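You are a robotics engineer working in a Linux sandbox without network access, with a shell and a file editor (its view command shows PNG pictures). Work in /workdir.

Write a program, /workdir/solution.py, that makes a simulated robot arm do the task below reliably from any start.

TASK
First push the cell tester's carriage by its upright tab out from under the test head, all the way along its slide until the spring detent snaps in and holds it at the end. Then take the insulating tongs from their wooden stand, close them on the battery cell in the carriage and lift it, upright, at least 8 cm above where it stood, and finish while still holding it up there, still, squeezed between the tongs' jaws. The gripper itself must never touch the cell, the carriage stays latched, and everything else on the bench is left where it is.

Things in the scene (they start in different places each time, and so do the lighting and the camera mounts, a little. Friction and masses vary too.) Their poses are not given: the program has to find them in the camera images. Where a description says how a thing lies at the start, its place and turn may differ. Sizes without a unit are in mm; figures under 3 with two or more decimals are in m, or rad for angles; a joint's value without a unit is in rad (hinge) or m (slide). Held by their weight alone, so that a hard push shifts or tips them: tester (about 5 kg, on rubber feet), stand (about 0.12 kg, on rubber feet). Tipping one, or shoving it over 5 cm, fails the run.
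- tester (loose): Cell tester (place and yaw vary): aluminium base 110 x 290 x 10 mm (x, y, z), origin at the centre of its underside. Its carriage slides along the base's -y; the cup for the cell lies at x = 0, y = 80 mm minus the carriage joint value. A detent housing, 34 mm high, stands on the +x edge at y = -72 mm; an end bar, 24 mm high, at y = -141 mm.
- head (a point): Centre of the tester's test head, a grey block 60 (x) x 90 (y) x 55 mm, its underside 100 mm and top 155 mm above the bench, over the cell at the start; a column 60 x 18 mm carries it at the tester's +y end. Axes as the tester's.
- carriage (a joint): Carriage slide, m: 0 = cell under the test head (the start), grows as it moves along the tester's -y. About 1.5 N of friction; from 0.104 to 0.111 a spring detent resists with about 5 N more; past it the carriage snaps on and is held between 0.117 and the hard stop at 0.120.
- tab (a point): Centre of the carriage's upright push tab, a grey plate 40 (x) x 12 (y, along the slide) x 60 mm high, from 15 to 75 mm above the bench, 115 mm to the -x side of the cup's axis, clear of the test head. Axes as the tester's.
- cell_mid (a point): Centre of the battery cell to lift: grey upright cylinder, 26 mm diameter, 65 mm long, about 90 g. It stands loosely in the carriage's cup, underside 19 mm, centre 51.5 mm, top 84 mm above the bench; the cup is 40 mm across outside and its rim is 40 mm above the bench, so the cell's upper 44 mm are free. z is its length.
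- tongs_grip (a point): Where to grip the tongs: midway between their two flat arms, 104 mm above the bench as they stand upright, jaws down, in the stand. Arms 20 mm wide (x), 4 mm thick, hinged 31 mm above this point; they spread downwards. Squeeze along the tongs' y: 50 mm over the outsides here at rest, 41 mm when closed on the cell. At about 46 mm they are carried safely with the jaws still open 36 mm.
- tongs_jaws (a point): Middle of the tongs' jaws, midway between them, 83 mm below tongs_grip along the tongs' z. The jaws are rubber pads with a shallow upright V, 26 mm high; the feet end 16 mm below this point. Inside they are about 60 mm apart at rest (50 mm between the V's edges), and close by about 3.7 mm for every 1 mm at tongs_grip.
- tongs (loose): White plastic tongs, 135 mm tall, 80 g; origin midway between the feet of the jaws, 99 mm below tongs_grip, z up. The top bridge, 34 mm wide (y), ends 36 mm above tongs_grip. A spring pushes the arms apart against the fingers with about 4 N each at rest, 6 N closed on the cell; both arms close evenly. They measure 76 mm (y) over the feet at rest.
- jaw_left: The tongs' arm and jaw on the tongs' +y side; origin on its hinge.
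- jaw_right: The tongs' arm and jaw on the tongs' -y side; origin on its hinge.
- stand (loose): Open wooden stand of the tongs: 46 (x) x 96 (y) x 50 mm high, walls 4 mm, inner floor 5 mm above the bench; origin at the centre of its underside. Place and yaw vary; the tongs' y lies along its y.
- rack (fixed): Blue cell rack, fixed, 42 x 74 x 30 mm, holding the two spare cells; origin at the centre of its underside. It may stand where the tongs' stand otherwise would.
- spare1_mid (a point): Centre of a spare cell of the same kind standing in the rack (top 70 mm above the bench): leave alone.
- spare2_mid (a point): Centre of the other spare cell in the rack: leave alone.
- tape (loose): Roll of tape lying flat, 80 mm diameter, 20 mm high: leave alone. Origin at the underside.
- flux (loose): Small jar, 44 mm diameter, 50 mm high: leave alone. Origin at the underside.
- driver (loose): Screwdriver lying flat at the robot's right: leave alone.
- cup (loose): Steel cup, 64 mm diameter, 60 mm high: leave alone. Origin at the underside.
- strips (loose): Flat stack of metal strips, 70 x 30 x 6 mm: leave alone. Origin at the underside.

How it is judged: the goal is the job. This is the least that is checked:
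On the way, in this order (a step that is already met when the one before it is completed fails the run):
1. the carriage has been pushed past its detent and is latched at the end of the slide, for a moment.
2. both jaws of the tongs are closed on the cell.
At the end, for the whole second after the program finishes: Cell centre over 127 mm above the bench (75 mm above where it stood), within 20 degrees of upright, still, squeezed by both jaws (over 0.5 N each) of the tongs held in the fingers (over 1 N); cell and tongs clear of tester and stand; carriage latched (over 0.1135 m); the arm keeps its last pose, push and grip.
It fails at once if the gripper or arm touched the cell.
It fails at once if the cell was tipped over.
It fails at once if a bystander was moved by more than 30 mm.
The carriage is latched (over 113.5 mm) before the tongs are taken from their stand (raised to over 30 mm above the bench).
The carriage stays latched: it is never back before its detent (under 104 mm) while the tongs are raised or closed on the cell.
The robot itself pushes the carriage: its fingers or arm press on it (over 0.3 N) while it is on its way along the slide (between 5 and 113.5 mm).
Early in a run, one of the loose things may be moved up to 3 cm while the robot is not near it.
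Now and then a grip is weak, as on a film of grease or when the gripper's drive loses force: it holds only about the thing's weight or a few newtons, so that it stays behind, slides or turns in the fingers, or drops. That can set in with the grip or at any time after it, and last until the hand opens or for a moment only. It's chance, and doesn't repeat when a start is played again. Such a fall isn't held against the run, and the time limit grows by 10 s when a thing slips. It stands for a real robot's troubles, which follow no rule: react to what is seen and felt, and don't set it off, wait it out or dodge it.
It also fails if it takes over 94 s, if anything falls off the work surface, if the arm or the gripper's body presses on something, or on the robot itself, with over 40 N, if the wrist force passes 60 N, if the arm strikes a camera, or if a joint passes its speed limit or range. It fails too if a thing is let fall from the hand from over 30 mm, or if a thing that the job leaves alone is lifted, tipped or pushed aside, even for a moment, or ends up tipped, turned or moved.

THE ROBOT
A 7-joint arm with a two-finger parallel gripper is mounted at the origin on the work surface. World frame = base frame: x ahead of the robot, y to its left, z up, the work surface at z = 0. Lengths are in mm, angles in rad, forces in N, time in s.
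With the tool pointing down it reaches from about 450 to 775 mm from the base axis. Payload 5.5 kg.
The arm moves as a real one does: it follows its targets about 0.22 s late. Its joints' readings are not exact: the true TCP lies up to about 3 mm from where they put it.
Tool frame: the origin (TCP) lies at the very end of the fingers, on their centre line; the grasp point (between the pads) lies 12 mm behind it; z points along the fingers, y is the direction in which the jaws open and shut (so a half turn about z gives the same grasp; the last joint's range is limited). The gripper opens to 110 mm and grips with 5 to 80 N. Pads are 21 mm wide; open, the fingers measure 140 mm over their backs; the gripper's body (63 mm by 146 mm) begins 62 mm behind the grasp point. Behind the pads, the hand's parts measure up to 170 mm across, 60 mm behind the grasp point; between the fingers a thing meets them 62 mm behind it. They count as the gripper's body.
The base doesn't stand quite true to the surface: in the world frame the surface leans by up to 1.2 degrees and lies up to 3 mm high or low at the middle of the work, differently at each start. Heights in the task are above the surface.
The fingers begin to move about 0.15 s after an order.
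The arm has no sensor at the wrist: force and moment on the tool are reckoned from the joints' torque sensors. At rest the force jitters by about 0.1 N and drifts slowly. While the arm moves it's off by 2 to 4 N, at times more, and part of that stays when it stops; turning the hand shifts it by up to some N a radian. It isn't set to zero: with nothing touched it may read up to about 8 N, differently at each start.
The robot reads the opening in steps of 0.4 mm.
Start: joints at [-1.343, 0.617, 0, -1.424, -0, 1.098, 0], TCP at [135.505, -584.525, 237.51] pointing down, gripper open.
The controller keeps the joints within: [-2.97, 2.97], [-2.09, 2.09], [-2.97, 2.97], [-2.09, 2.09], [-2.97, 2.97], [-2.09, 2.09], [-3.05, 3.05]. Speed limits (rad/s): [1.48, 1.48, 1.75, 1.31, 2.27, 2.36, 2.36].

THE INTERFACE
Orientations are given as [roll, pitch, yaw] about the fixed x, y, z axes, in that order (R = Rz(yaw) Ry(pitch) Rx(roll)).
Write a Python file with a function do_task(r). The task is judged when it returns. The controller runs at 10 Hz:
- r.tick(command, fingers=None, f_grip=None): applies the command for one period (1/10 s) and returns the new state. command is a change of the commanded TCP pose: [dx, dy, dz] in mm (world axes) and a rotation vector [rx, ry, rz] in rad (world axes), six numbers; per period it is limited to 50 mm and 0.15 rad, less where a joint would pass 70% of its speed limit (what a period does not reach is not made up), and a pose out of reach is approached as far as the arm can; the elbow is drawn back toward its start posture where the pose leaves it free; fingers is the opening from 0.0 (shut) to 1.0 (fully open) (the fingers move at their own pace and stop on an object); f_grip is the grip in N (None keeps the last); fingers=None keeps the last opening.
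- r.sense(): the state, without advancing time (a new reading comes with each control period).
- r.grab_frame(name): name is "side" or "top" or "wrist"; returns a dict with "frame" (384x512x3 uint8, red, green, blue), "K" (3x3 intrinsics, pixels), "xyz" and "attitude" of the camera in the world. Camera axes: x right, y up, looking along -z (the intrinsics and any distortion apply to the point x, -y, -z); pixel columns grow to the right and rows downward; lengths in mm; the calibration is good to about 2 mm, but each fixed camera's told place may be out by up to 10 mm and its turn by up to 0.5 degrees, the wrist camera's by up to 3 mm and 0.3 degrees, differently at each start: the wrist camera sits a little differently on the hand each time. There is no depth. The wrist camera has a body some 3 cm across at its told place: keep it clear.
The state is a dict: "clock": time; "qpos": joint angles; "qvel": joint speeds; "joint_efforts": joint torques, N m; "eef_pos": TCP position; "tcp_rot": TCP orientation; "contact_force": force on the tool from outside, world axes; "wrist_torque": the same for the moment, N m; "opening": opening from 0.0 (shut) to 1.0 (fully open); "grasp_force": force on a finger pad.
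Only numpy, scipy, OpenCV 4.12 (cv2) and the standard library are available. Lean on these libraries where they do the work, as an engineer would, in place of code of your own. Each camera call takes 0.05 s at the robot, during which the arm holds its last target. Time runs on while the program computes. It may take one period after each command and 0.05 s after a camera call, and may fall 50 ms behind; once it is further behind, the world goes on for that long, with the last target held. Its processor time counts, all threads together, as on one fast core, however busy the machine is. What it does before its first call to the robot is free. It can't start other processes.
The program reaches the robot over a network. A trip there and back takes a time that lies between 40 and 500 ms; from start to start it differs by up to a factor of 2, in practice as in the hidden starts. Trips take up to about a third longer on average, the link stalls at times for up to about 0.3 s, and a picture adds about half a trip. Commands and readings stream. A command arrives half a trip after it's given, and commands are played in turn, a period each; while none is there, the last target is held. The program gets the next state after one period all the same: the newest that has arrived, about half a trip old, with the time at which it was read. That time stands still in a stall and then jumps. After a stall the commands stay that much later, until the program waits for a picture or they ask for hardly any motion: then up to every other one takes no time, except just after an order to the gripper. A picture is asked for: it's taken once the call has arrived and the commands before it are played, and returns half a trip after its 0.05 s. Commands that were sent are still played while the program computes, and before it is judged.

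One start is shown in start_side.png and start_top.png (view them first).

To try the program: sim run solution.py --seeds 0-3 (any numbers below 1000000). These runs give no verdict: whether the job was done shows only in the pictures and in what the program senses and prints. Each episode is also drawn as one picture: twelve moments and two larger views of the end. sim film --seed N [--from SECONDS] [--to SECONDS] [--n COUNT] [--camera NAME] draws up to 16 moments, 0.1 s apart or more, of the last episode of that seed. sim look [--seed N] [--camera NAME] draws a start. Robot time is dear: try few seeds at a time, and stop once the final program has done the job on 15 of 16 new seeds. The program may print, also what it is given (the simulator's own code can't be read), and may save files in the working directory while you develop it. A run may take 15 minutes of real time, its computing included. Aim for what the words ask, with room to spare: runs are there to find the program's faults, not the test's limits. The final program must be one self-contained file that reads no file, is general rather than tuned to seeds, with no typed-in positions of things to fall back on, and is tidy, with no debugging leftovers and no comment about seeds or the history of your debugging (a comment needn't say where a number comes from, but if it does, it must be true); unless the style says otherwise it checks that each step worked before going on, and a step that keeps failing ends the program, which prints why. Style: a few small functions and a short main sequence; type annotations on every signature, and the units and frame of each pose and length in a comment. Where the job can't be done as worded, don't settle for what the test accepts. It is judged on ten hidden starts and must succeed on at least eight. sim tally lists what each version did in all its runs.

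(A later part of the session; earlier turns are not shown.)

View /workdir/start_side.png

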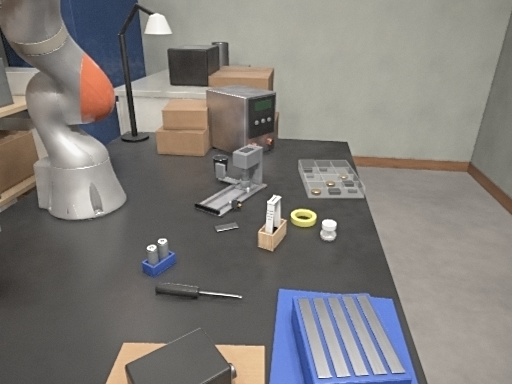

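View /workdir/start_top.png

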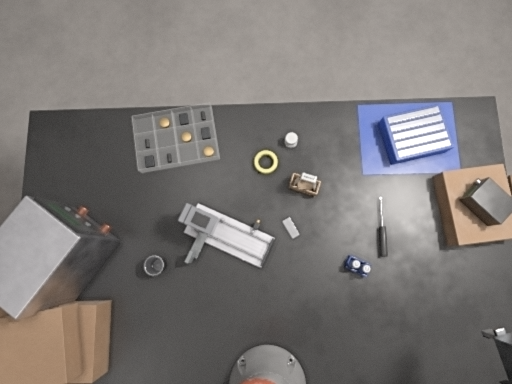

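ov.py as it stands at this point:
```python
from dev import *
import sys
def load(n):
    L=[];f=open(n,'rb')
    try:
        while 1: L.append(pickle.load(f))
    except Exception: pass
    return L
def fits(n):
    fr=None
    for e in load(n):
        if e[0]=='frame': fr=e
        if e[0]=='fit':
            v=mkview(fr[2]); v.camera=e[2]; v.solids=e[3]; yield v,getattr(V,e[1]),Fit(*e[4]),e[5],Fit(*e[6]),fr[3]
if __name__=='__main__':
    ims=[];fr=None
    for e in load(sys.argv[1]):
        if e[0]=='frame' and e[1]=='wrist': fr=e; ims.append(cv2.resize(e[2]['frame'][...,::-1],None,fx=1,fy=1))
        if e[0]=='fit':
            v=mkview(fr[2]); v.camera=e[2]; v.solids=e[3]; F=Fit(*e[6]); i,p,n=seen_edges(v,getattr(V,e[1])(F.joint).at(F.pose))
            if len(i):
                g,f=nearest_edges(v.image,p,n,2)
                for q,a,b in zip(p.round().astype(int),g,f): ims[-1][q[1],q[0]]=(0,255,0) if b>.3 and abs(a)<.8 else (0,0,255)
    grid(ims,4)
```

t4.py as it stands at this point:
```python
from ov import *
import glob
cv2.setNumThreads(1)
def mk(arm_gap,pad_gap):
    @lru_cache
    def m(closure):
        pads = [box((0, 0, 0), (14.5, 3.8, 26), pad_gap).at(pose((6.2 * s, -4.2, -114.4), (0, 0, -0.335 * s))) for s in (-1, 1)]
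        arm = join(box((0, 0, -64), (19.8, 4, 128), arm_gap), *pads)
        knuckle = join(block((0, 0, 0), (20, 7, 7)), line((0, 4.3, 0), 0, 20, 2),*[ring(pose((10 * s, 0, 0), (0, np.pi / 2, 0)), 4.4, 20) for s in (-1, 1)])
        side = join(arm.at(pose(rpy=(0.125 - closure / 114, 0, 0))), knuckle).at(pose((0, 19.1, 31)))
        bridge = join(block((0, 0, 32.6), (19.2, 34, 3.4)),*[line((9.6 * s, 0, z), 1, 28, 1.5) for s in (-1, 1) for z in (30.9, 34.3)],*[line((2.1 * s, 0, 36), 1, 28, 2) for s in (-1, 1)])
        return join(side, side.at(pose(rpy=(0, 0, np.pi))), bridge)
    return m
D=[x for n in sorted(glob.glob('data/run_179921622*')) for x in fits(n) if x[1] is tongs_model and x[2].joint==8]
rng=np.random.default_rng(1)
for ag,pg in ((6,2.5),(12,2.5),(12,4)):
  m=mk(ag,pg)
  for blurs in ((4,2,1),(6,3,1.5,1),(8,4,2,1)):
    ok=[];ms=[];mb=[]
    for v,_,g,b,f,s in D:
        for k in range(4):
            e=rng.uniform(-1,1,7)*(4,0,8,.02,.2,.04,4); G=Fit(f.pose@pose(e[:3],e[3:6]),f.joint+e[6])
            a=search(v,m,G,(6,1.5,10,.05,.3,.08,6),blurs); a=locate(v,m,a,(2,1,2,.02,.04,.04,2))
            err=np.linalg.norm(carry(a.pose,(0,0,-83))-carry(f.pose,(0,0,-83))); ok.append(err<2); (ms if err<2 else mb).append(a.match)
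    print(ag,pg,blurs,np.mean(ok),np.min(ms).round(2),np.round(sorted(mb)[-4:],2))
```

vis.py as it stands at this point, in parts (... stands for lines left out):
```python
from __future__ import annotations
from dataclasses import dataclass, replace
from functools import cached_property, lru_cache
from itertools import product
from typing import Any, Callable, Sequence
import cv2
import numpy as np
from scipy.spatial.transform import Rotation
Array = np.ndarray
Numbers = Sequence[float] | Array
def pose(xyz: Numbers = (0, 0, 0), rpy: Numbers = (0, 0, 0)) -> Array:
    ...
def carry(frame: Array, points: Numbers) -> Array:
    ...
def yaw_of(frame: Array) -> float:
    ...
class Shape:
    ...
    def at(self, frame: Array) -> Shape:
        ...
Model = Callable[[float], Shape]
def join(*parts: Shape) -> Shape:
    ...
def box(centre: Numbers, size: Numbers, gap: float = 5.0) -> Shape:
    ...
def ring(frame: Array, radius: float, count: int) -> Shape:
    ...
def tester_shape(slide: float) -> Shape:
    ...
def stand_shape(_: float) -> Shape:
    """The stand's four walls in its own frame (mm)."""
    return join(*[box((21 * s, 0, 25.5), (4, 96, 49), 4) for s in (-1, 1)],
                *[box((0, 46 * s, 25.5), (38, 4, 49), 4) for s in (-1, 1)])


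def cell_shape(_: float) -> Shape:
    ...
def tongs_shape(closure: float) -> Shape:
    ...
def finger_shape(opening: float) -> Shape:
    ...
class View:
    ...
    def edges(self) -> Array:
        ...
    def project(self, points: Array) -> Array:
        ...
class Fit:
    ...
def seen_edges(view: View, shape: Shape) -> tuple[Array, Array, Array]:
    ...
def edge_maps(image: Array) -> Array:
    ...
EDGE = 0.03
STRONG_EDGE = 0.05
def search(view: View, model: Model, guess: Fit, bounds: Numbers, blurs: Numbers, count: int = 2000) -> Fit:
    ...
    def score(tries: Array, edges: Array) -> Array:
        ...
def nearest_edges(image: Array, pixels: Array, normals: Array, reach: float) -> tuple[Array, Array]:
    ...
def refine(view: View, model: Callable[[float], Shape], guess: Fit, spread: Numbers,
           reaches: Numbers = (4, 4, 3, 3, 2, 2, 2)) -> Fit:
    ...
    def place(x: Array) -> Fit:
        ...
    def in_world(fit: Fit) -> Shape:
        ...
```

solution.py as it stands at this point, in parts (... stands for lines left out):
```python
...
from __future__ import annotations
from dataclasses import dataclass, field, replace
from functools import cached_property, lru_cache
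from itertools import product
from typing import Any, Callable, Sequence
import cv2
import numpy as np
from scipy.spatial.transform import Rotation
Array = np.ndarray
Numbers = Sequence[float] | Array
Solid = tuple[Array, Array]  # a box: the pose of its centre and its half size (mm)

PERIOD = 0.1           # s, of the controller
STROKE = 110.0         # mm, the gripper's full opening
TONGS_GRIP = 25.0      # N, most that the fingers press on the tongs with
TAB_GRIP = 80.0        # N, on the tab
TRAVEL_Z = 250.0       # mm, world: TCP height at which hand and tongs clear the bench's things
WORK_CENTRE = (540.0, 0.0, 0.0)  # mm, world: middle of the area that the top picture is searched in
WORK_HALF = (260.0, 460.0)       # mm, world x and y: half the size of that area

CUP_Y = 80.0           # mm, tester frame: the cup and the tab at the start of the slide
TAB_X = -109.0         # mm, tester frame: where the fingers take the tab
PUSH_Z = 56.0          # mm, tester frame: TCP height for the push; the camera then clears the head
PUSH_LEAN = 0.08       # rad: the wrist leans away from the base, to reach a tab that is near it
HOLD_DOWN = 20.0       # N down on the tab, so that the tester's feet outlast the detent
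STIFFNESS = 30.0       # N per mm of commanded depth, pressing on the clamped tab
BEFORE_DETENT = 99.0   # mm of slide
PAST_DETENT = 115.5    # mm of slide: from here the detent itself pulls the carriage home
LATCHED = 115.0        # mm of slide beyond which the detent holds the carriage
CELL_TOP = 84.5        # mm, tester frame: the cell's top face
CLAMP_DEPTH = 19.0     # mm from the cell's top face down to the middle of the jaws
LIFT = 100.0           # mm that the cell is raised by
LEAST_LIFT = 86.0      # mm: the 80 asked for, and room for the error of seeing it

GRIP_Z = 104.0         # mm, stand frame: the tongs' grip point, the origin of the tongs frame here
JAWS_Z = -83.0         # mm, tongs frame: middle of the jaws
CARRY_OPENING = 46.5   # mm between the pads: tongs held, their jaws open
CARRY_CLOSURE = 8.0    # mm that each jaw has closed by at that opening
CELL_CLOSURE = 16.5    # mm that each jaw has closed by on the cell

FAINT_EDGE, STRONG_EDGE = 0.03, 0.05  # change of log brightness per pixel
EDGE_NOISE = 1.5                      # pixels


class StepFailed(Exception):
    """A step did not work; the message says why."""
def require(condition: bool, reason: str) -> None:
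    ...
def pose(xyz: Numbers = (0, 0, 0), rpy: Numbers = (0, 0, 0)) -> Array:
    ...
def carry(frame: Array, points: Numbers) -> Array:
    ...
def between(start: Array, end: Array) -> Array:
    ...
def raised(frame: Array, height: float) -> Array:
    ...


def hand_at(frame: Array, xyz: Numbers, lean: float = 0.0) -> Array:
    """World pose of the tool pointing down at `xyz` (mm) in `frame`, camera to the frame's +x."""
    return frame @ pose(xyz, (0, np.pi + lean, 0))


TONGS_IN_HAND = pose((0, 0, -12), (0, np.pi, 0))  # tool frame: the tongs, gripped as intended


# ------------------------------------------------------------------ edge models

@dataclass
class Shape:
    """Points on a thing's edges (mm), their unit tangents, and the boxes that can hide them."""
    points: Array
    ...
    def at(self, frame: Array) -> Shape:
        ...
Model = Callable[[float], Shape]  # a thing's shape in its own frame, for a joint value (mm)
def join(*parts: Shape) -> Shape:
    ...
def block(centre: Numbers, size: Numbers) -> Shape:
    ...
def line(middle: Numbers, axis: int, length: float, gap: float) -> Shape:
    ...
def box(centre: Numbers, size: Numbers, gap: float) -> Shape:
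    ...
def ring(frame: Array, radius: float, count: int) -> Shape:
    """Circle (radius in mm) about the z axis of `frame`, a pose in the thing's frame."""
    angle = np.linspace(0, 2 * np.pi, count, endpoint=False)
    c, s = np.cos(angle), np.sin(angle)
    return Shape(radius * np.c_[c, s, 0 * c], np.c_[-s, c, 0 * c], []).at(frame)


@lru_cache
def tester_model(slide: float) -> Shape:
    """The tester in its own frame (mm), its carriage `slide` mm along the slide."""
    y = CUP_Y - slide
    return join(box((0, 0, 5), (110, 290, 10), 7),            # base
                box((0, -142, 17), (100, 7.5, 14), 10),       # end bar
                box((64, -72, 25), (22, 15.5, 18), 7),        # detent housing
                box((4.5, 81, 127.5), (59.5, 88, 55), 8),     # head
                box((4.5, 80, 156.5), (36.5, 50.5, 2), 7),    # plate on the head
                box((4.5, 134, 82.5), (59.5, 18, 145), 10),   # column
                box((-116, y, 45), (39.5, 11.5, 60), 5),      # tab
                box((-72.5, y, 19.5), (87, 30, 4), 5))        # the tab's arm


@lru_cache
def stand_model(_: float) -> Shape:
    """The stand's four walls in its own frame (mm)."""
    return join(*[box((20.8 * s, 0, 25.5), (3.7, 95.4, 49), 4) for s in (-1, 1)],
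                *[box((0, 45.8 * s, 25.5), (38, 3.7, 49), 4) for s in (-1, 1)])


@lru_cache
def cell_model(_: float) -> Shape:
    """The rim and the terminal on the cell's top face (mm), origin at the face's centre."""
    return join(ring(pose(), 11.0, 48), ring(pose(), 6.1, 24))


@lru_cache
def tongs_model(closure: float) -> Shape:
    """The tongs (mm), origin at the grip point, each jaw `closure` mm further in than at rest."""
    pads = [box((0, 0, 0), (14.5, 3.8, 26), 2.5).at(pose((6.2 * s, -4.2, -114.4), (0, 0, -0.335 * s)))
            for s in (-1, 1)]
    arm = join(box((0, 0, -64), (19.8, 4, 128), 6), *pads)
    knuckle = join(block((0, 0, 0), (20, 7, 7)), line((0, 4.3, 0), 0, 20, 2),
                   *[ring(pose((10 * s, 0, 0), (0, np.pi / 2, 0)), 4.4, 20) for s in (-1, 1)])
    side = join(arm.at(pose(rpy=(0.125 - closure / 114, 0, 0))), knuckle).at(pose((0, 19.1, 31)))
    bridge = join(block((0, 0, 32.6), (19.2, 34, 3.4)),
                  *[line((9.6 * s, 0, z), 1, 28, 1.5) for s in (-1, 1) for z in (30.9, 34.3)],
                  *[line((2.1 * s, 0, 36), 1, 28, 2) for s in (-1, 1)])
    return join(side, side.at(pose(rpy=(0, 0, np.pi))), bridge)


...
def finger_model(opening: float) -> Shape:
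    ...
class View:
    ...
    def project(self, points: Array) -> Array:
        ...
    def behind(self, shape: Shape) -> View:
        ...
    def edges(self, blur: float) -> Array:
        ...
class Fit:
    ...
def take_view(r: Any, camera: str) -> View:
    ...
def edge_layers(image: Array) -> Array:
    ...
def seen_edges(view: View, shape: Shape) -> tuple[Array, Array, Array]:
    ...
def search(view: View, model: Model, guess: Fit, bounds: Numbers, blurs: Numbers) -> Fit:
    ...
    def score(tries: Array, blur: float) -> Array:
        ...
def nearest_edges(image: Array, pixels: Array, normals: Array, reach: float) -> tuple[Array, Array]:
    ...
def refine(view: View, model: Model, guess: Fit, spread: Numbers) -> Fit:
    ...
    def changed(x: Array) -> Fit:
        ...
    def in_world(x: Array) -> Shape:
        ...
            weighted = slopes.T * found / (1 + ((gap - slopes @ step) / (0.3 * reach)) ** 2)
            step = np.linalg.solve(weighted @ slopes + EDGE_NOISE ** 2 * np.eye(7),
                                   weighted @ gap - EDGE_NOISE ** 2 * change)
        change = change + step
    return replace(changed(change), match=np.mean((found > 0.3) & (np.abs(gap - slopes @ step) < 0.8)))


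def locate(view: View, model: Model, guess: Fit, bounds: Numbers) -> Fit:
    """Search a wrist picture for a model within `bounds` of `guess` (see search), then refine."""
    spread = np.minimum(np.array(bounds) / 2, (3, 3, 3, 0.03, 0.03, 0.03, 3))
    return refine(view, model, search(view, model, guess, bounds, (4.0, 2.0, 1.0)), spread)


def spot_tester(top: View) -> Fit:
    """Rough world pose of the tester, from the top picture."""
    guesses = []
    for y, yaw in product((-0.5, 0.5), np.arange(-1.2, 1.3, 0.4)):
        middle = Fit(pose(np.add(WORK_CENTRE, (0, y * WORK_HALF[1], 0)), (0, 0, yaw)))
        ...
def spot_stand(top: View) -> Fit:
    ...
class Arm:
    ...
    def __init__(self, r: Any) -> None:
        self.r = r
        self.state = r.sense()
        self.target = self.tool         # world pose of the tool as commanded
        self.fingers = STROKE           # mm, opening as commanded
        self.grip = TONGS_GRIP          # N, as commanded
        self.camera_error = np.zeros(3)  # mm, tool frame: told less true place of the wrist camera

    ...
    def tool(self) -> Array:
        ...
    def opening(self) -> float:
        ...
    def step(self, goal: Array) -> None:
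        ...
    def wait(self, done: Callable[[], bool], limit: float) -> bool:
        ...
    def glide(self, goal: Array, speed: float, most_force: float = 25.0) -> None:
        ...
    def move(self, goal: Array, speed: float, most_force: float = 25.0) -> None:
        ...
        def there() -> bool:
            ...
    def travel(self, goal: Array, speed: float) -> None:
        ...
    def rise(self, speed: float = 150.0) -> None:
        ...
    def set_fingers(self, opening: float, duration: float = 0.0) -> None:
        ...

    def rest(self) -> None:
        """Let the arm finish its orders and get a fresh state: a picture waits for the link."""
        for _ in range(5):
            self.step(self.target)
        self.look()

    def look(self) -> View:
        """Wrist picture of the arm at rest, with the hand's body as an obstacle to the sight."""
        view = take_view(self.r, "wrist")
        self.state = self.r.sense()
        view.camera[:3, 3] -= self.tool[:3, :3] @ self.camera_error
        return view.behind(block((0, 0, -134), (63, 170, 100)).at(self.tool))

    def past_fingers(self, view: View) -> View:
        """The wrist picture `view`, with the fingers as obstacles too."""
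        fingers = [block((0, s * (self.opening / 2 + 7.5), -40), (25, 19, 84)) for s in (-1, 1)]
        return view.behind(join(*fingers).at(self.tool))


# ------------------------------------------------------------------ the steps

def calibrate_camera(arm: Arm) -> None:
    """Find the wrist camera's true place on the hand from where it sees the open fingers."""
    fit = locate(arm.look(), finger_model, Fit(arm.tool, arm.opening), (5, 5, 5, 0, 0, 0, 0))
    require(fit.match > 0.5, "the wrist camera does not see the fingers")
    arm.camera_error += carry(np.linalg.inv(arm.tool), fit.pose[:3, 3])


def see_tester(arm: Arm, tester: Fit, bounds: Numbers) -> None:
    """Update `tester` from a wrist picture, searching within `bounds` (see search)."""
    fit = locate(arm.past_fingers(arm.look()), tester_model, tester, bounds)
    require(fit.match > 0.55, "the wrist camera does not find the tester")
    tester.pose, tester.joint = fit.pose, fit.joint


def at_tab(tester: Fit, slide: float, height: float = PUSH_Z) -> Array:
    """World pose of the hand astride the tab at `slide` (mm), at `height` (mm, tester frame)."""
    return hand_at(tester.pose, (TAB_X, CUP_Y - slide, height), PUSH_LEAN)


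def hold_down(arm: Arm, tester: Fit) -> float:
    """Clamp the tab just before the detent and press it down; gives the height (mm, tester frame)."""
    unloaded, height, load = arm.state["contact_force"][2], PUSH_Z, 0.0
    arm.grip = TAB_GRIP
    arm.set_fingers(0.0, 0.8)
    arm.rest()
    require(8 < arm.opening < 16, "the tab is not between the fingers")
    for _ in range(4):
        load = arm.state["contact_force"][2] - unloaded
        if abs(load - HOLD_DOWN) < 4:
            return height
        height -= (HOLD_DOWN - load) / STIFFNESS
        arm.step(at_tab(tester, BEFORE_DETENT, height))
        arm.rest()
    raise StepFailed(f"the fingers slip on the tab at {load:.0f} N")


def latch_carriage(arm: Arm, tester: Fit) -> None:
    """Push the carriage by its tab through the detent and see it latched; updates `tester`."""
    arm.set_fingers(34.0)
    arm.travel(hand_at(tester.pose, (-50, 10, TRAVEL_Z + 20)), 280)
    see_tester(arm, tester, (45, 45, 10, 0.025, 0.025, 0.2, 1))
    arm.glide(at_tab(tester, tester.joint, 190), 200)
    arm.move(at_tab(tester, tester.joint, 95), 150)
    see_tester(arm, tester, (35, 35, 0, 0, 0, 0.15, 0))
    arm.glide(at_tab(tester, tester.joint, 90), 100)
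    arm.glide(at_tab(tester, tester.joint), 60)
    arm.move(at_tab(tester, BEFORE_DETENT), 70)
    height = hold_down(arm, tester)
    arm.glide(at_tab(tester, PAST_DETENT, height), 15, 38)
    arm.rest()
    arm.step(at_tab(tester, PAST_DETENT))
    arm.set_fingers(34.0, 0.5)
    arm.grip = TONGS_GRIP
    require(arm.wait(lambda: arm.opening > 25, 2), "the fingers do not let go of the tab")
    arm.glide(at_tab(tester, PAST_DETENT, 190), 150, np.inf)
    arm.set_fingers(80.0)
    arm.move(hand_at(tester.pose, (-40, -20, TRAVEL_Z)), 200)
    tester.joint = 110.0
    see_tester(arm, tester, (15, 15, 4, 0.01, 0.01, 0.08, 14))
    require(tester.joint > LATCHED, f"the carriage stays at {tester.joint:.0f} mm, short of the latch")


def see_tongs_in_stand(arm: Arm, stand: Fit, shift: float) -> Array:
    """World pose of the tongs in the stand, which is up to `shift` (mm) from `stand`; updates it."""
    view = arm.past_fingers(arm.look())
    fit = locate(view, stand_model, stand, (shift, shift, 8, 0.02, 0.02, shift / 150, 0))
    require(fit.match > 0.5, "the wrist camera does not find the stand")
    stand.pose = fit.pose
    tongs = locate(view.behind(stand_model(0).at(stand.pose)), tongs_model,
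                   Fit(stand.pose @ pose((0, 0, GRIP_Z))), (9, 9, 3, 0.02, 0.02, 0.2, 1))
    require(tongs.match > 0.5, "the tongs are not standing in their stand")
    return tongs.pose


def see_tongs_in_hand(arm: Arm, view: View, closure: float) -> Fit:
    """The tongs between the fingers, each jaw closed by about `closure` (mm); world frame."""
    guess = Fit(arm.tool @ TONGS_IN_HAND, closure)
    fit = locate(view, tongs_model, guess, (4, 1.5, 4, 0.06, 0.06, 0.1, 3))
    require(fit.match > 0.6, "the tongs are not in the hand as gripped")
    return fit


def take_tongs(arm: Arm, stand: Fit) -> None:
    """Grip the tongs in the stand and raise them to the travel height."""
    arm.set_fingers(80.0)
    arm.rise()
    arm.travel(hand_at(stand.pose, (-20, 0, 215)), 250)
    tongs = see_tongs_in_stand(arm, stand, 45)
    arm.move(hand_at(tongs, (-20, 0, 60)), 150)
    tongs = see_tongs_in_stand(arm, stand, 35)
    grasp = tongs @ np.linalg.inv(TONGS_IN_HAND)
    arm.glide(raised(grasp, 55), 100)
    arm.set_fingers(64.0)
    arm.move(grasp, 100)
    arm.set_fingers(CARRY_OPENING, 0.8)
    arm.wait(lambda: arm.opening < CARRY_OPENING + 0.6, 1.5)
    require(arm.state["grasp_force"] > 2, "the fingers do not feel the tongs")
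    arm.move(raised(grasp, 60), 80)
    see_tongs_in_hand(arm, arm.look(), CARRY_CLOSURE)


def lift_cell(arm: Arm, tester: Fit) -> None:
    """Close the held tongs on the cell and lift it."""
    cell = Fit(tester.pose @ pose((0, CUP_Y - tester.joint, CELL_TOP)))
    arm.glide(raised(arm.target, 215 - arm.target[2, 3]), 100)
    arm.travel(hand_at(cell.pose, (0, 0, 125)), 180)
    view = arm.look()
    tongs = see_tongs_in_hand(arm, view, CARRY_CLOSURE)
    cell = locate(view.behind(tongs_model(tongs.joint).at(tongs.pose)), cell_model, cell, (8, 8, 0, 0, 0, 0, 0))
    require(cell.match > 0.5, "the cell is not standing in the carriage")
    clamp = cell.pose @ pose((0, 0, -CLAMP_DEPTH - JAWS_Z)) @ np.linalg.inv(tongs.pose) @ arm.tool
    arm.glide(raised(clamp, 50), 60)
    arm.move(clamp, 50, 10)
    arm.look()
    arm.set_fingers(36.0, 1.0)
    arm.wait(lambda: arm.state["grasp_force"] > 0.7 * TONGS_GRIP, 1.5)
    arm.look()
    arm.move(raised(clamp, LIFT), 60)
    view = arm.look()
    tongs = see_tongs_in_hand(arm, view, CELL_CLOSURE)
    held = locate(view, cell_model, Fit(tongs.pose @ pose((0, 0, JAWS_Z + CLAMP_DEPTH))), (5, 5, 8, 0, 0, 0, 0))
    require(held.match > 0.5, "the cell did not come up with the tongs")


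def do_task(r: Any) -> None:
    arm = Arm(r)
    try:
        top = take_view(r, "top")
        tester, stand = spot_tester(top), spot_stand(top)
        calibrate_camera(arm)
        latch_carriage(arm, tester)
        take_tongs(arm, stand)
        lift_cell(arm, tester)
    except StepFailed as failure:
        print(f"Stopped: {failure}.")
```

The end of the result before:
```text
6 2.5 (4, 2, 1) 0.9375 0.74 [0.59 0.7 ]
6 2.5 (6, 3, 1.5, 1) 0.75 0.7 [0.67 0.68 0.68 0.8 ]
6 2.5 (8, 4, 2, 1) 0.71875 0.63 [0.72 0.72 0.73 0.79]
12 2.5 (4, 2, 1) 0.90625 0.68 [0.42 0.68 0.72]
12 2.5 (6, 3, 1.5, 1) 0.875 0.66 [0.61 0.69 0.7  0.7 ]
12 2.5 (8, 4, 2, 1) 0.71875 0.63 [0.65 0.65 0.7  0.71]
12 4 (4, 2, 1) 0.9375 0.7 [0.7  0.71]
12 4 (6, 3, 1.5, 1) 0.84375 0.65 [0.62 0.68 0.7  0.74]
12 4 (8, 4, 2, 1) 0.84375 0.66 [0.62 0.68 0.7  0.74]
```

```bash
cd /workdir; python3 - <<'E'
s=open('t4.py').read()
a=s.index("for ag,pg in")
s=s[:a]+'''
for ag,pg in ((6,2.5),(12,3)):
  m=mk(ag,pg)
  for blurs in ((4,2,1),(3,2,1.5,1),(2,2,1,1)):
    ok=[];ms=[];mb=[];t=time.time()
    for v,_,g,b,f,s in D:
        for k in range(6):
            e=rng.uniform(-1,1,7)*(4,0,8,.0,.2,.0,4); G=Fit(f.pose@pose(e[:3],e[3:6]),f.joint+e[6])
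            a=search(v,m,G,(6,.5,10,.02,.3,.03,6),blurs); a=search(v,m,a,(3,1,3,.03,.08,.05,3),(2,1,1)); sc=a.match; a=refine(v,m,a,(1,1,1,.02,.02,.02,1))
            d=carry(a.pose,(0,0,-83))-carry(f.pose,(0,0,-83)); err=np.linalg.norm(d); ok.append(err<2); (ms if err<2 else mb).append((a.match,sc,err))
    print(ag,pg,blurs,np.mean(ok),np.min(ms,0).round(2),np.round(sorted(mb)[-4:],2).tolist(),(time.time()-t)/len(ok))
'''
open('t4.py','w').write(s)
E
OMP_NUM_THREADS=1 python3 t4.py
```

```text
6 2.5 (4, 2, 1) 0.9166666666666666 [0.74 0.35 0.01] [[0.54, 0.31, 11.26], [0.59, 0.39, 15.37], [0.64, 0.34, 6.05], [0.71, 0.4, 6.99]] 0.14457986255486807
6 2.5 (3, 2, 1.5, 1) 0.9583333333333334 [0.73 0.35 0.01] [[0.54, 0.34, 13.19], [0.61, 0.38, 9.98]] 0.13535447915395102
6 2.5 (2, 2, 1, 1) 0.9375 [0.73 0.35 0.01] [[0.43, 0.23, 17.25], [0.55, 0.36, 10.08], [0.61, 0.39, 12.17]] 0.1261033515135447
12 3 (4, 2, 1) 0.8958333333333334 [0.72 0.36 0.04] [[0.6, 0.35, 3.78], [0.68, 0.43, 7.27], [0.73, 0.42, 7.87], [0.73, 0.41, 7.75]] 0.1133362998565038
12 3 (3, 2, 1.5, 1) 0.9583333333333334 [0.72 0.34 0.03] [[0.35, 0.22, 18.72], [0.68, 0.36, 4.12]] 0.13818712532520294
12 3 (2, 2, 1, 1) 0.9791666666666666 [0.73 0.36 0.01] [[0.51, 0.37, 12.55]] 0.1520584523677826
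```

```bash
cd /workdir; python3 - <<'E'
s=open('solution.py').read()
def rep(a,b):
    global s
    assert s.count(a)==1,(a,s.count(a)); s=s.replace(a,b)
rep("LATCHED = 115.0","LATCHED = 114.5")
rep("CELL_CLOSURE = 16.5    # mm that each jaw has closed by on the cell\n","""CELL_CLOSURE = 15.0    # mm that each jaw has closed by on the cell
SLIP = 4.0             # mm that the jaws may seem to have moved in the hand before it is a slip
""")
rep("LIFT = 100.0 ","TRIAL_LIFT = 14.0      # mm: the cell is carried but still inside its cup\nLIFT = 100.0 ")
rep("""    return join(*[box((20.8 * s, 0, 25.5), (3.7, 95.4, 49), 4) for s in (-1, 1)],
                *[box((0, 45.8 * s, 25.5), (38, 3.7, 49), 4) for s in (-1, 1)])""",
"""    return join(*[box((21 * s, 0, 25.5), (4, 96, 49), 4) for s in (-1, 1)],
                *[box((0, 46 * s, 25.5), (38, 4, 49), 4) for s in (-1, 1)])""")
rep("(14.5, 3.8, 26), 2.5)","(14.5, 3.8, 26), 3)"); rep("(19.8, 4, 128), 6)","(19.8, 4, 128), 10)")
rep('''@lru_cache
def finger_model''','''@lru_cache
def loaded_tongs_model(closure: float) -> Shape:
    """The tongs as in tongs_model, with the cell between their jaws."""
    cell = join(cell_model(0), block((0, 0, -33), (21, 21, 65)))
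    return join(tongs_model(closure), cell.at(CELL_IN_TONGS))


@lru_cache
def finger_model''')
rep("the tongs, gripped as intended\n","the tongs, gripped as intended\nCELL_IN_TONGS = pose((0, 0, JAWS_Z + CLAMP_DEPTH))  # tongs frame: the clamped cell's top face\n")
rep('''def locate(view: View, model: Model, guess: Fit, bounds: Numbers) -> Fit:
    """Search a wrist picture for a model within `bounds` of `guess` (see search), then refine."""
    spread = np.minimum(np.array(bounds) / 2, (3, 3, 3, 0.03, 0.03, 0.03, 3))
    return refine(view, model, search(view, model, guess, bounds, (4.0, 2.0, 1.0)), spread)
''','''def locate(view: View, model: Model, guess: Fit, bounds: Numbers) -> Fit:
    """Search a wrist picture for a model within `bounds` of `guess` (see search), then refine."""
    near = np.minimum(bounds, (4, 4, 4, 0.03, 0.06, 0.05, 3))
    rough = search(view, model, guess, bounds, (4.0, 2.0, 1.0) if max(bounds) > 20 else (2.0, 2.0, 1.0))
    return refine(view, model, search(view, model, rough, near, (2.0, 1.0)), near / 2)
''')
a=s.index("    def look(self)"); 
s=s[:a]+'''    def look(self) -> View:
        """Wrist picture of the arm at rest, with the hand's body as an obstacle to the sight."""
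        view = take_view(self.r, "wrist")
        self.state = self.r.sense()
        view.camera[:3, 3] -= self.tool[:3, :3] @ self.camera_error
        return view.behind(block((0, 0, -134), (63, 170, 100)).at(self.tool))

    def look_past_fingers(self) -> View:
        """As look, for things on the bench: the fingers are obstacles too."""
        view = self.look()
        fingers = [block((0, s * (self.opening / 2 + 7.5), -40), (25, 19, 84)) for s in (-1, 1)]
        return view.behind(join(*fingers).at(self.tool))


def calibrate_camera(arm: Arm) -> None:
    """Find the wrist camera's true place on the hand from where it sees the open fingers."""
    fit = locate(arm.look(), finger_model, Fit(arm.tool, arm.opening), (5, 5, 5, 0, 0, 0, 0))
    require(fit.match > 0.5, "the wrist camera does not see the fingers")
    arm.camera_error += carry(np.linalg.inv(arm.tool), fit.pose[:3, 3])


# ------------------------------------------------------------------ the carriage

def see_tester(arm: Arm, tester: Fit, bounds: Numbers) -> None:
    """Update `tester` from a wrist picture, searching within `bounds` (see search)."""
    fit = locate(arm.look_past_fingers(), tester_model, tester, bounds)
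    require(fit.match > 0.5, "the wrist camera does not find the tester")
    tester.pose, tester.joint = fit.pose, fit.joint


def survey_tester(arm: Arm, tester: Fit, shift: float) -> None:
    """Update `tester`, up to `shift` (mm) from where it was, from above with all of it in sight."""
    arm.set_fingers(80.0)
    arm.travel(hand_at(tester.pose, (-45, 10 - tester.joint / 4, SURVEY_Z)), 280)
    see_tester(arm, tester, (shift, shift, 10, 0.025, 0.025, shift / 200, 14))


def at_tab(tester: Fit, slide: float, height: float = PUSH_Z) -> Array:
    """World pose of the hand astride the tab at `slide` (mm), at `height` (mm, tester frame)."""
    return hand_at(tester.pose, (TAB_X, CUP_Y - slide, height), PUSH_LEAN)


def hold_down(arm: Arm, tester: Fit) -> float:
    """Clamp the tab just before the detent and press it down; gives the height (mm, tester frame)."""
    unloaded, height = arm.state["contact_force"][2], PUSH_Z
    arm.set_fingers(0.0, 0.8, TAB_GRIP)
    arm.rest()
    require(8 < arm.opening < 16, "the tab is not between the fingers")
    for _ in range(4):
        lacking = HOLD_DOWN - (arm.state["contact_force"][2] - unloaded)  # N
        if abs(lacking) < 4:
            return height
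        height -= lacking / STIFFNESS
        require(height > PUSH_Z - 1.6, "the fingers slip on the tab")
        arm.step(at_tab(tester, BEFORE_DETENT, height))
        arm.rest()
    raise StepFailed("the load on the tab does not settle")


def push_carriage(arm: Arm, tester: Fit) -> None:
    """Push the tab along the slide with one finger, then clamped and held down through the detent.

    The detent can resist with over 20 N, enough to slide the tester if it is not held down.
    """
    arm.set_fingers(ASTRIDE)
    arm.glide(at_tab(tester, tester.joint, 190), 200)
    arm.move(at_tab(tester, tester.joint, 95), 150)
    see_tester(arm, tester, (35, 35, 0, 0, 0, 0.15, 0))
    arm.glide(at_tab(tester, tester.joint, 90), 100)
    arm.glide(at_tab(tester, tester.joint), 60)
    tester.joint = (BEFORE_DETENT + PAST_DETENT) / 2
    arm.move(at_tab(tester, BEFORE_DETENT), 70)
    arm.glide(at_tab(tester, PAST_DETENT, hold_down(arm, tester)), 15, 38)
    arm.rest()


def latch_carriage(arm: Arm, tester: Fit) -> None:
    """Push the carriage until it is seen to be latched; keeps `tester` up to date."""
    survey_tester(arm, tester, 45)
    for _ in range(TRIES):
        try:
            push_carriage(arm, tester)
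        except StepFailed as failure:
            print(f"The push failed: {failure}.")
        arm.let_go(ASTRIDE, 190)
        survey_tester(arm, tester, 21)
        if tester.joint > LATCHED:
            return
    raise StepFailed(f"the carriage stays at {tester.joint:.0f} mm, short of the latch")


# ------------------------------------------------------------------ the tongs and the cell

def see_standing_tongs(arm: Arm, stand: Fit) -> Array:
    """World pose of the tongs in their stand, from a wrist picture; updates `stand` too."""
    view = arm.look_past_fingers()
    fit = locate(view, stand_model, stand, (45, 45, 10, 0.02, 0.02, 0.35, 0))
    require(fit.match > 0.5, "the wrist camera does not find the stand")
    stand.pose = fit.pose
    tongs = locate(view.behind(stand_model(0).at(stand.pose)), tongs_model,
                   Fit(stand.pose @ pose((0, 0, GRIP_Z))), (10, 10, 4, 0.02, 0.02, 0.2, 1))
    require(tongs.match > 0.55, "the tongs are not standing in their stand")
    return tongs.pose


def see_held_tongs(arm: Arm, view: View, model: Model, closure: float) -> bool:
    """Update the tongs' pose in the hand, their jaws closed by about `closure` (mm).

    Says whether they still lie where they last did.
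    """
    last = arm.tool @ arm.held
    stayed = locate(view, model, Fit(last, closure), (2.5, 1.5, 2.5, 0.04, 0.03, 0.08, 3))
    slid = [locate(view, model, Fit(last @ pose((0, 0, -drop)), closure - drop / 3),
                   (6, 1, 7, 0.03, 0.35, 0.05, 7)) for drop in (4, 14)]
    best = max([replace(stayed, match=stayed.match + 0.05), *slid], key=lambda fit: fit.match)
    arm.holding = best.match > 0.6
    require(arm.holding, "the tongs are not between the fingers")
    arm.held = np.linalg.inv(arm.tool) @ best.pose
    return np.linalg.norm(carry(best.pose, (0, 0, JAWS_Z)) - carry(last, (0, 0, JAWS_Z))) < SLIP


def check_carried(arm: Arm, view: View) -> None:
    """Require that the open tongs hang in the fingers as they were gripped."""
    require(see_held_tongs(arm, view, tongs_model, CARRY_CLOSURE), "the tongs slipped in the fingers")
    require(arm.opening < CARRY_OPENING + 2, "the fingers are too weak to squeeze the tongs")


def tool_for(arm: Arm, tongs: Array) -> Array:
    """World pose of the tool that brings the held tongs to the world pose `tongs`."""
    return tongs @ np.linalg.inv(arm.held)


def take_tongs(arm: Arm, stand: Fit) -> None:
    """Grip the tongs and see them rise with the hand, their feet still inside the stand."""
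    arm.set_fingers(80.0)
    arm.travel(hand_at(stand.pose, (-20, 0, CARRY_Z)), 250)
    arm.move(hand_at(see_standing_tongs(arm, stand), (-20, 0, 60)), 150)
    tongs, arm.held = see_standing_tongs(arm, stand), TONGS_IN_HAND
    arm.glide(tool_for(arm, raised(tongs, 55)), 100)
    arm.set_fingers(64.0)
    arm.move(tool_for(arm, tongs), 100)
    arm.set_fingers(CARRY_OPENING, 0.8)
    arm.holding = True
    arm.wait(lambda: arm.opening < CARRY_OPENING + 0.6, 1.5)
    require(arm.state["grasp_force"] > 2, "the fingers do not feel the tongs")
    arm.move(tool_for(arm, raised(tongs, 25)), 60)
    check_carried(arm, arm.look())


def return_tongs(arm: Arm, stand: Fit) -> None:
    """Put the tongs back into their stand, if they are in the hand, and open it."""
    if arm.holding:
        standing = stand.pose @ pose((0, 0, GRIP_Z))
        if np.linalg.norm(between(arm.tool @ arm.held, standing)[:2]) > 25:
            arm.rise(CARRY_Z + 15)
            arm.travel(tool_for(arm, raised(standing, 125)), 200)
            arm.move(tool_for(arm, raised(standing, 60)), 100)
            see_held_tongs(arm, arm.look(), tongs_model, CARRY_CLOSURE)
            arm.glide(tool_for(arm, raised(standing, 55)), 60)
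        arm.glide(tool_for(arm, standing), 60)
        arm.rest()
    arm.let_go(70.0, CARRY_Z)


def clamp_cell(arm: Arm, tester: Fit) -> Array:
    """Bring the held tongs down round the cell and close them; gives their world pose there."""
    cell = Fit(tester.pose @ pose((0, CUP_Y - tester.joint, CELL_TOP)))
    arm.rise(CARRY_Z)
    arm.travel(hand_at(cell.pose, (0, 0, 125)), 180)
    view = arm.look()
    check_carried(arm, view)
    tongs = tongs_model(CARRY_CLOSURE).at(arm.tool @ arm.held)
    cell = locate(view.behind(tongs), cell_model, cell, (8, 8, 0, 0, 0, 0, 0))
    require(cell.match > 0.5, "the cell is not standing in the carriage")
    seat = cell.pose @ np.linalg.inv(CELL_IN_TONGS)
    arm.glide(tool_for(arm, raised(seat, 50)), 60)
    arm.move(tool_for(arm, seat), 50, 10)
    check_carried(arm, arm.look())
    arm.set_fingers(SQUEEZE_OPENING, 1.0)
    arm.wait(lambda: squeezing(arm), 1.5)
    return seat


def squeezing(arm: Arm) -> bool:
    """Whether the fingers press hard on tongs that have stopped on the cell."""
    return arm.state["grasp_force"] > 0.6 * TONGS_GRIP and 39.5 < arm.opening < 44


def lift_cell(arm: Arm, seat: Array) -> None:
    """Lift the cell by the tongs, which clamp it at the world pose `seat`; set it down on a slip."""
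    try:
        require(squeezing(arm), "the tongs do not close firmly on the cell")
        arm.move(raised(arm.target, TRIAL_LIFT), 40)
        require(see_held_tongs(arm, arm.look(), loaded_tongs_model, CELL_CLOSURE) and squeezing(arm),
                "the tongs slip under the cell's weight")
        for _ in range(TRIES):
            arm.move(tool_for(arm, raised(seat, LIFT)), 60)
            view = arm.look()
            steady = see_held_tongs(arm, view, loaded_tongs_model, CELL_CLOSURE)
            cell = locate(view, cell_model, Fit(arm.tool @ arm.held @ CELL_IN_TONGS), (2, 2, 4, 0, 0, 0, 0))
            require(cell.match > 0.4 and squeezing(arm), "the cell is not held in the tongs")
            if steady and between(seat @ CELL_IN_TONGS, cell.pose)[2] > LEAST_LIFT:
                return
        raise StepFailed("the tongs keep slipping")
    except StepFailed:
        if arm.holding and squeezing(arm):
            arm.glide(tool_for(arm, raised(seat, 1)), 50)
            arm.rest()
        arm.set_fingers(CARRY_OPENING, 0.5)
        raise


def fetch_cell(arm: Arm, tester: Fit, stand: Fit) -> None:
    """Take the tongs and lift the cell; after a failure, return them and grip them afresh."""
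    for _ in range(TRIES):
        try:
            take_tongs(arm, stand)
            lift_cell(arm, clamp_cell(arm, tester))
            return
        except StepFailed as failure:
            print(f"Lifting the cell failed: {failure}.")
            return_tongs(arm, stand)
    raise StepFailed(f"the cell was not lifted in {TRIES} tries")


def do_task(r: Any) -> None:
    """Latch the carriage, then lift the cell with the tongs and keep holding it."""
    arm = Arm(r)
    try:
        top = take_view(r, "top")
        tester, stand = spot_tester(top), spot_stand(top)
        calibrate_camera(arm)
        latch_carriage(arm, tester)
        fetch_cell(arm, tester, stand)
        print("Done: the carriage is latched and the cell is held up in the tongs.")
    except StepFailed as failure:
        print(f"Stopped: {failure}.")
'''
a=s.index("    def rise("); b=s.index("    def rest(")
s=s[:a]+'''    def rise(self, height: float) -> None:
        """Glide straight up until the TCP is at least at `height` (mm, world)."""
        self.glide(raised(self.target, max(0.0, height - self.target[2, 3])), 120)

    def set_fingers(self, opening: float, duration: float = 0.0, grip: float = TONGS_GRIP) -> None:
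        """Command an opening (mm) with a grip (N), evenly over `duration` (s)."""
        self.grip = grip
        for self.fingers in np.linspace(self.fingers, opening, round(duration / PERIOD) + 1)[1:]:
            self.step(self.target)
        self.fingers = opening

    def let_go(self, opening: float, height: float) -> None:
        """Stop pressing, open the fingers to `opening` (mm) and rise to `height` (mm, world)."""
        self.step(raised(self.target, 0.5))
        self.set_fingers(opening, 0.5)
        require(self.wait(lambda: self.opening > opening - 8, 2), "the fingers do not open")
        self.holding = False
        self.rise(height)

'''+s[b:]
rep("TRAVEL_Z = 250.0       # mm, world: TCP height at which hand and tongs clear the bench's things",
"""TRIES = 3              # of a step that fails
SURVEY_Z = 260.0       # mm: TCP height from which the wrist camera sees the whole tester
CARRY_Z = 215.0        # mm, world: TCP height at which the held tongs clear all but the test head""")
rep("PUSH_Z = 56.0 ","ASTRIDE = 34.0         # mm between the pads, one on each side of the tab\nPUSH_Z = 56.0 ")
rep("CARRY_CLOSURE = ","SQUEEZE_OPENING = 36.0  # mm, commanded: the cell stops the fingers before it\nCARRY_CLOSURE = ")
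rep("        self.camera_error = np","        self.holding = False            # whether the tongs are between the fingers\n        self.held = TONGS_IN_HAND       # tool frame: the tongs as last seen there\n        self.camera_error = np")
open('solution.py','w').write(s)
E
cat > t5.py <<'E'
from ov import *
import glob
cv2.setNumThreads(1)
for n in sorted(glob.glob('data/run_179921622*')):
    print(n); last=None
    for v,m,g,b,f,s in fits(n):
        T=pose(s['eef_pos'],s['tcp_rot'])
        if m is tongs_model and g.joint>0:
            class A: tool=T; held=last if last is not None else TONGS_IN_HAND
            t=time.time(); mm=tongs_model if g.joint<10 else loaded_tongs_model
            ok=see_held_tongs(A,v,mm,8 if g.joint<10 else 15); last=A.held
            print(ok,show(Fit(np.linalg.inv(TONGS_IN_HAND)@A.held)),time.time()-t)
            if g.joint>10: c=locate(v,cell_model,Fit(T@A.held@CELL_IN_TONGS),(2,2,4,0,0,0,0)); print('   cell',show(c))
        elif m in (stand_model,tongs_model,tester_model):
            r=locate(v,m,g,b); print('   ',m.__name__,show(r),'was',f.pose[:3,3])
E
OMP_NUM_THREADS=1 python3 t5.py
```

```text
data/run_17992162245_13011.pkl
    tester_model [610.2   66.83  -3.21] rpy [ 0.25 -0.99 14.36] j 0.03 m 0.86 was [610.17  66.89  -3.11]
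    tester_model [611.15  65.04  -3.11] rpy [ 0.27 -0.98 14.26] j 0.14 m 0.83 was [611.15  65.04  -3.11]
    tester_model [610.51  67.    -3.5 ] rpy [ 0.26 -1.02 14.41] j 116.39 m 0.82 was [610.52  66.96  -3.54]
    stand_model [ 592.77 -237.98   -0.88] rpy [  1.33  -0.79 -23.79] j 0.00 m 0.80 was [ 593.07 -238.29    0.36]
    tongs_model [ 590.12 -238.27   99.98] rpy [  1.41  -0.69 -24.66] j -0.69 m 0.84 was [ 590.27 -238.42  101.11]
    stand_model [ 592.44 -238.54   -1.42] rpy [  1.13  -0.6  -23.88] j 0.00 m 0.76 was [ 592.79 -238.78   -0.25]
    tongs_model [ 590.05 -238.91   99.52] rpy [  1.21  -0.64 -24.6 ] j -0.52 m 0.74 was [ 590.21 -238.98  100.18]
True [-0.42 -0.04 -1.38] rpy [-0.18 -0.31  0.  ] j 0.00 m 0.00 0.3139805793762207
True [-0.93 -0.02 -2.57] rpy [-0.17 -0.3  -0.13] j 0.00 m 0.00 0.30843257904052734
True [-0.8  -0.05 -1.9 ] rpy [-0.16 -0.24 -0.34] j 0.00 m 0.00 0.32813382148742676
   cell [618.77  32.24 186.12] rpy [ 0.21 -1.15 14.35] j 0.00 m 0.47
data/run_17992162247_13012.pkl
    tester_model [496.35 137.74  -1.59] rpy [  0.59   0.68 -29.85] j -0.44 m 0.91 was [496.36 137.73  -1.58]
    tester_model [496.65 136.56  -1.6 ] rpy [  0.59   0.66 -30.13] j -0.44 m 0.72 was [496.65 136.58  -1.6 ]
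    tester_model [496.81 138.16  -1.42] rpy [  0.54   0.68 -29.97] j 117.11 m 0.84 was [496.83 138.18  -1.35]
    stand_model [ 528.02 -156.2    -0.92] rpy [ 0.85 -0.64 10.25] j 0.00 m 0.80 was [ 528.59 -156.15    0.81]
    tongs_model [ 531.26 -156.03  102.36] rpy [ 1.26 -0.96  8.95] j -0.96 m 0.77 was [ 530.92 -156.24  102.41]
    stand_model [ 527.87 -156.56   -0.99] rpy [ 0.72 -0.17 10.02] j 0.00 m 0.79 was [ 528.51 -156.5     0.35]
    tongs_model [ 530.66 -156.45  100.7 ] rpy [ 0.81 -0.03  9.23] j -0.59 m 0.73 was [ 530.83 -156.42  101.25]
True [-0.69 -0.02 -1.46] rpy [-0.   -0.53 -0.26] j 0.00 m 0.00 0.31632542610168457
True [-0.69 -0.13 -1.38] rpy [ 0.06 -0.37 -0.33] j 0.00 m 0.00 0.3168056011199951
True [-0.82 -0.03 -1.49] rpy [ 0.01 -0.38 -0.35] j 0.00 m 0.00 0.3282349109649658
   cell [483.02 104.62 190.51] rpy [  0.52   0.67 -29.91] j 0.00 m 0.54
data/run_17992162249_13013.pkl
    tester_model [543.2  218.87   0.44] rpy [0.91 0.24 6.48] j -0.48 m 0.88 was [543.2  218.83   0.34]
    tester_model [543.45 216.78   0.3 ] rpy [0.89 0.25 6.16] j -0.59 m 0.71 was [543.45 216.78   0.3 ]
    tester_model [543.47 219.45   0.47] rpy [0.86 0.21 6.48] j 117.28 m 0.89 was [543.41 219.37   0.38]
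    stand_model [ 515.04 -286.04   -3.6 ] rpy [ 0.8  -0.09 30.42] j 0.00 m 0.84 was [ 515.32 -285.81   -1.71]
    tongs_model [ 515.07 -288.07   99.36] rpy [ 0.87 -0.52 29.29] j -0.38 m 0.76 was [ 515.12 -287.91   99.72]
    stand_model [ 515.28 -286.26   -3.59] rpy [ 1.01 -0.61 30.41] j 0.00 m 0.78 was [ 515.74 -286.09   -2.03]
    tongs_model [ 514.95 -288.58   98.  ] rpy [ 1.08 -0.38 28.99] j -0.64 m 0.70 was [ 515.19 -288.51   98.63]
True [-1.32  0.06 -2.01] rpy [-0.17 -0.36 -0.21] j 0.00 m 0.00 0.3267381191253662
True [-1.31 -0.   -1.76] rpy [-0.13 -0.17 -0.3 ] j 0.00 m 0.00 0.3470315933227539
True [-1.16 -0.02 -1.29] rpy [-0.13 -0.25 -0.31] j 0.00 m 0.00 0.35126590728759766
   cell [547.96 181.81 188.63] rpy [0.79 0.2  6.49] j 0.00 m 0.82
data/run_17992162249_13015.pkl
    tester_model [560.67 102.53   1.41] rpy [ -0.34   1.08 -25.54] j -0.05 m 0.90 was [560.66 102.5    1.37]
    tester_model [561.41 100.86   1.35] rpy [ -0.37   1.08 -25.75] j -0.14 m 0.81 was [561.4  100.86   1.35]
    tester_model [560.81 102.57   0.52] rpy [ -0.44   0.96 -25.62] j 117.45 m 0.83 was [560.78 102.51   0.39]
    stand_model [ 409.57 -132.22    5.11] rpy [-1.73  0.63  7.73] j 0.00 m 0.70 was [ 410.08 -131.21    7.56]
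    tongs_model [ 413.79 -127.93  107.46] rpy [ 0.14 -0.06  7.6 ] j -0.47 m 0.80 was [ 413.79 -127.99  109.27]
    stand_model [ 409.74 -131.44    5.64] rpy [-0.27  0.38  7.58] j 0.00 m 0.75 was [ 410.1  -131.      7.09]
    tongs_model [ 413.58 -128.16  107.3 ] rpy [0.4  0.45 7.77] j -1.11 m 0.79 was [ 413.64 -128.26  107.74]
True [-0.17  0.09 -0.1 ] rpy [-0.25  0.06  0.01] j 0.00 m 0.00 0.4265727996826172
True [-0.26  0.08 -0.24] rpy [-0.25  0.05 -0.02] j 0.00 m 0.00 0.42397165298461914
True [-0.22 -0.05 -0.22] rpy [-0.17 -0.07  0.12] j 0.00 m 0.00 0.4406576156616211
   cell [547.15  69.29 187.06] rpy [ -0.41   0.8  -25.42] j 0.00 m 0.90
```

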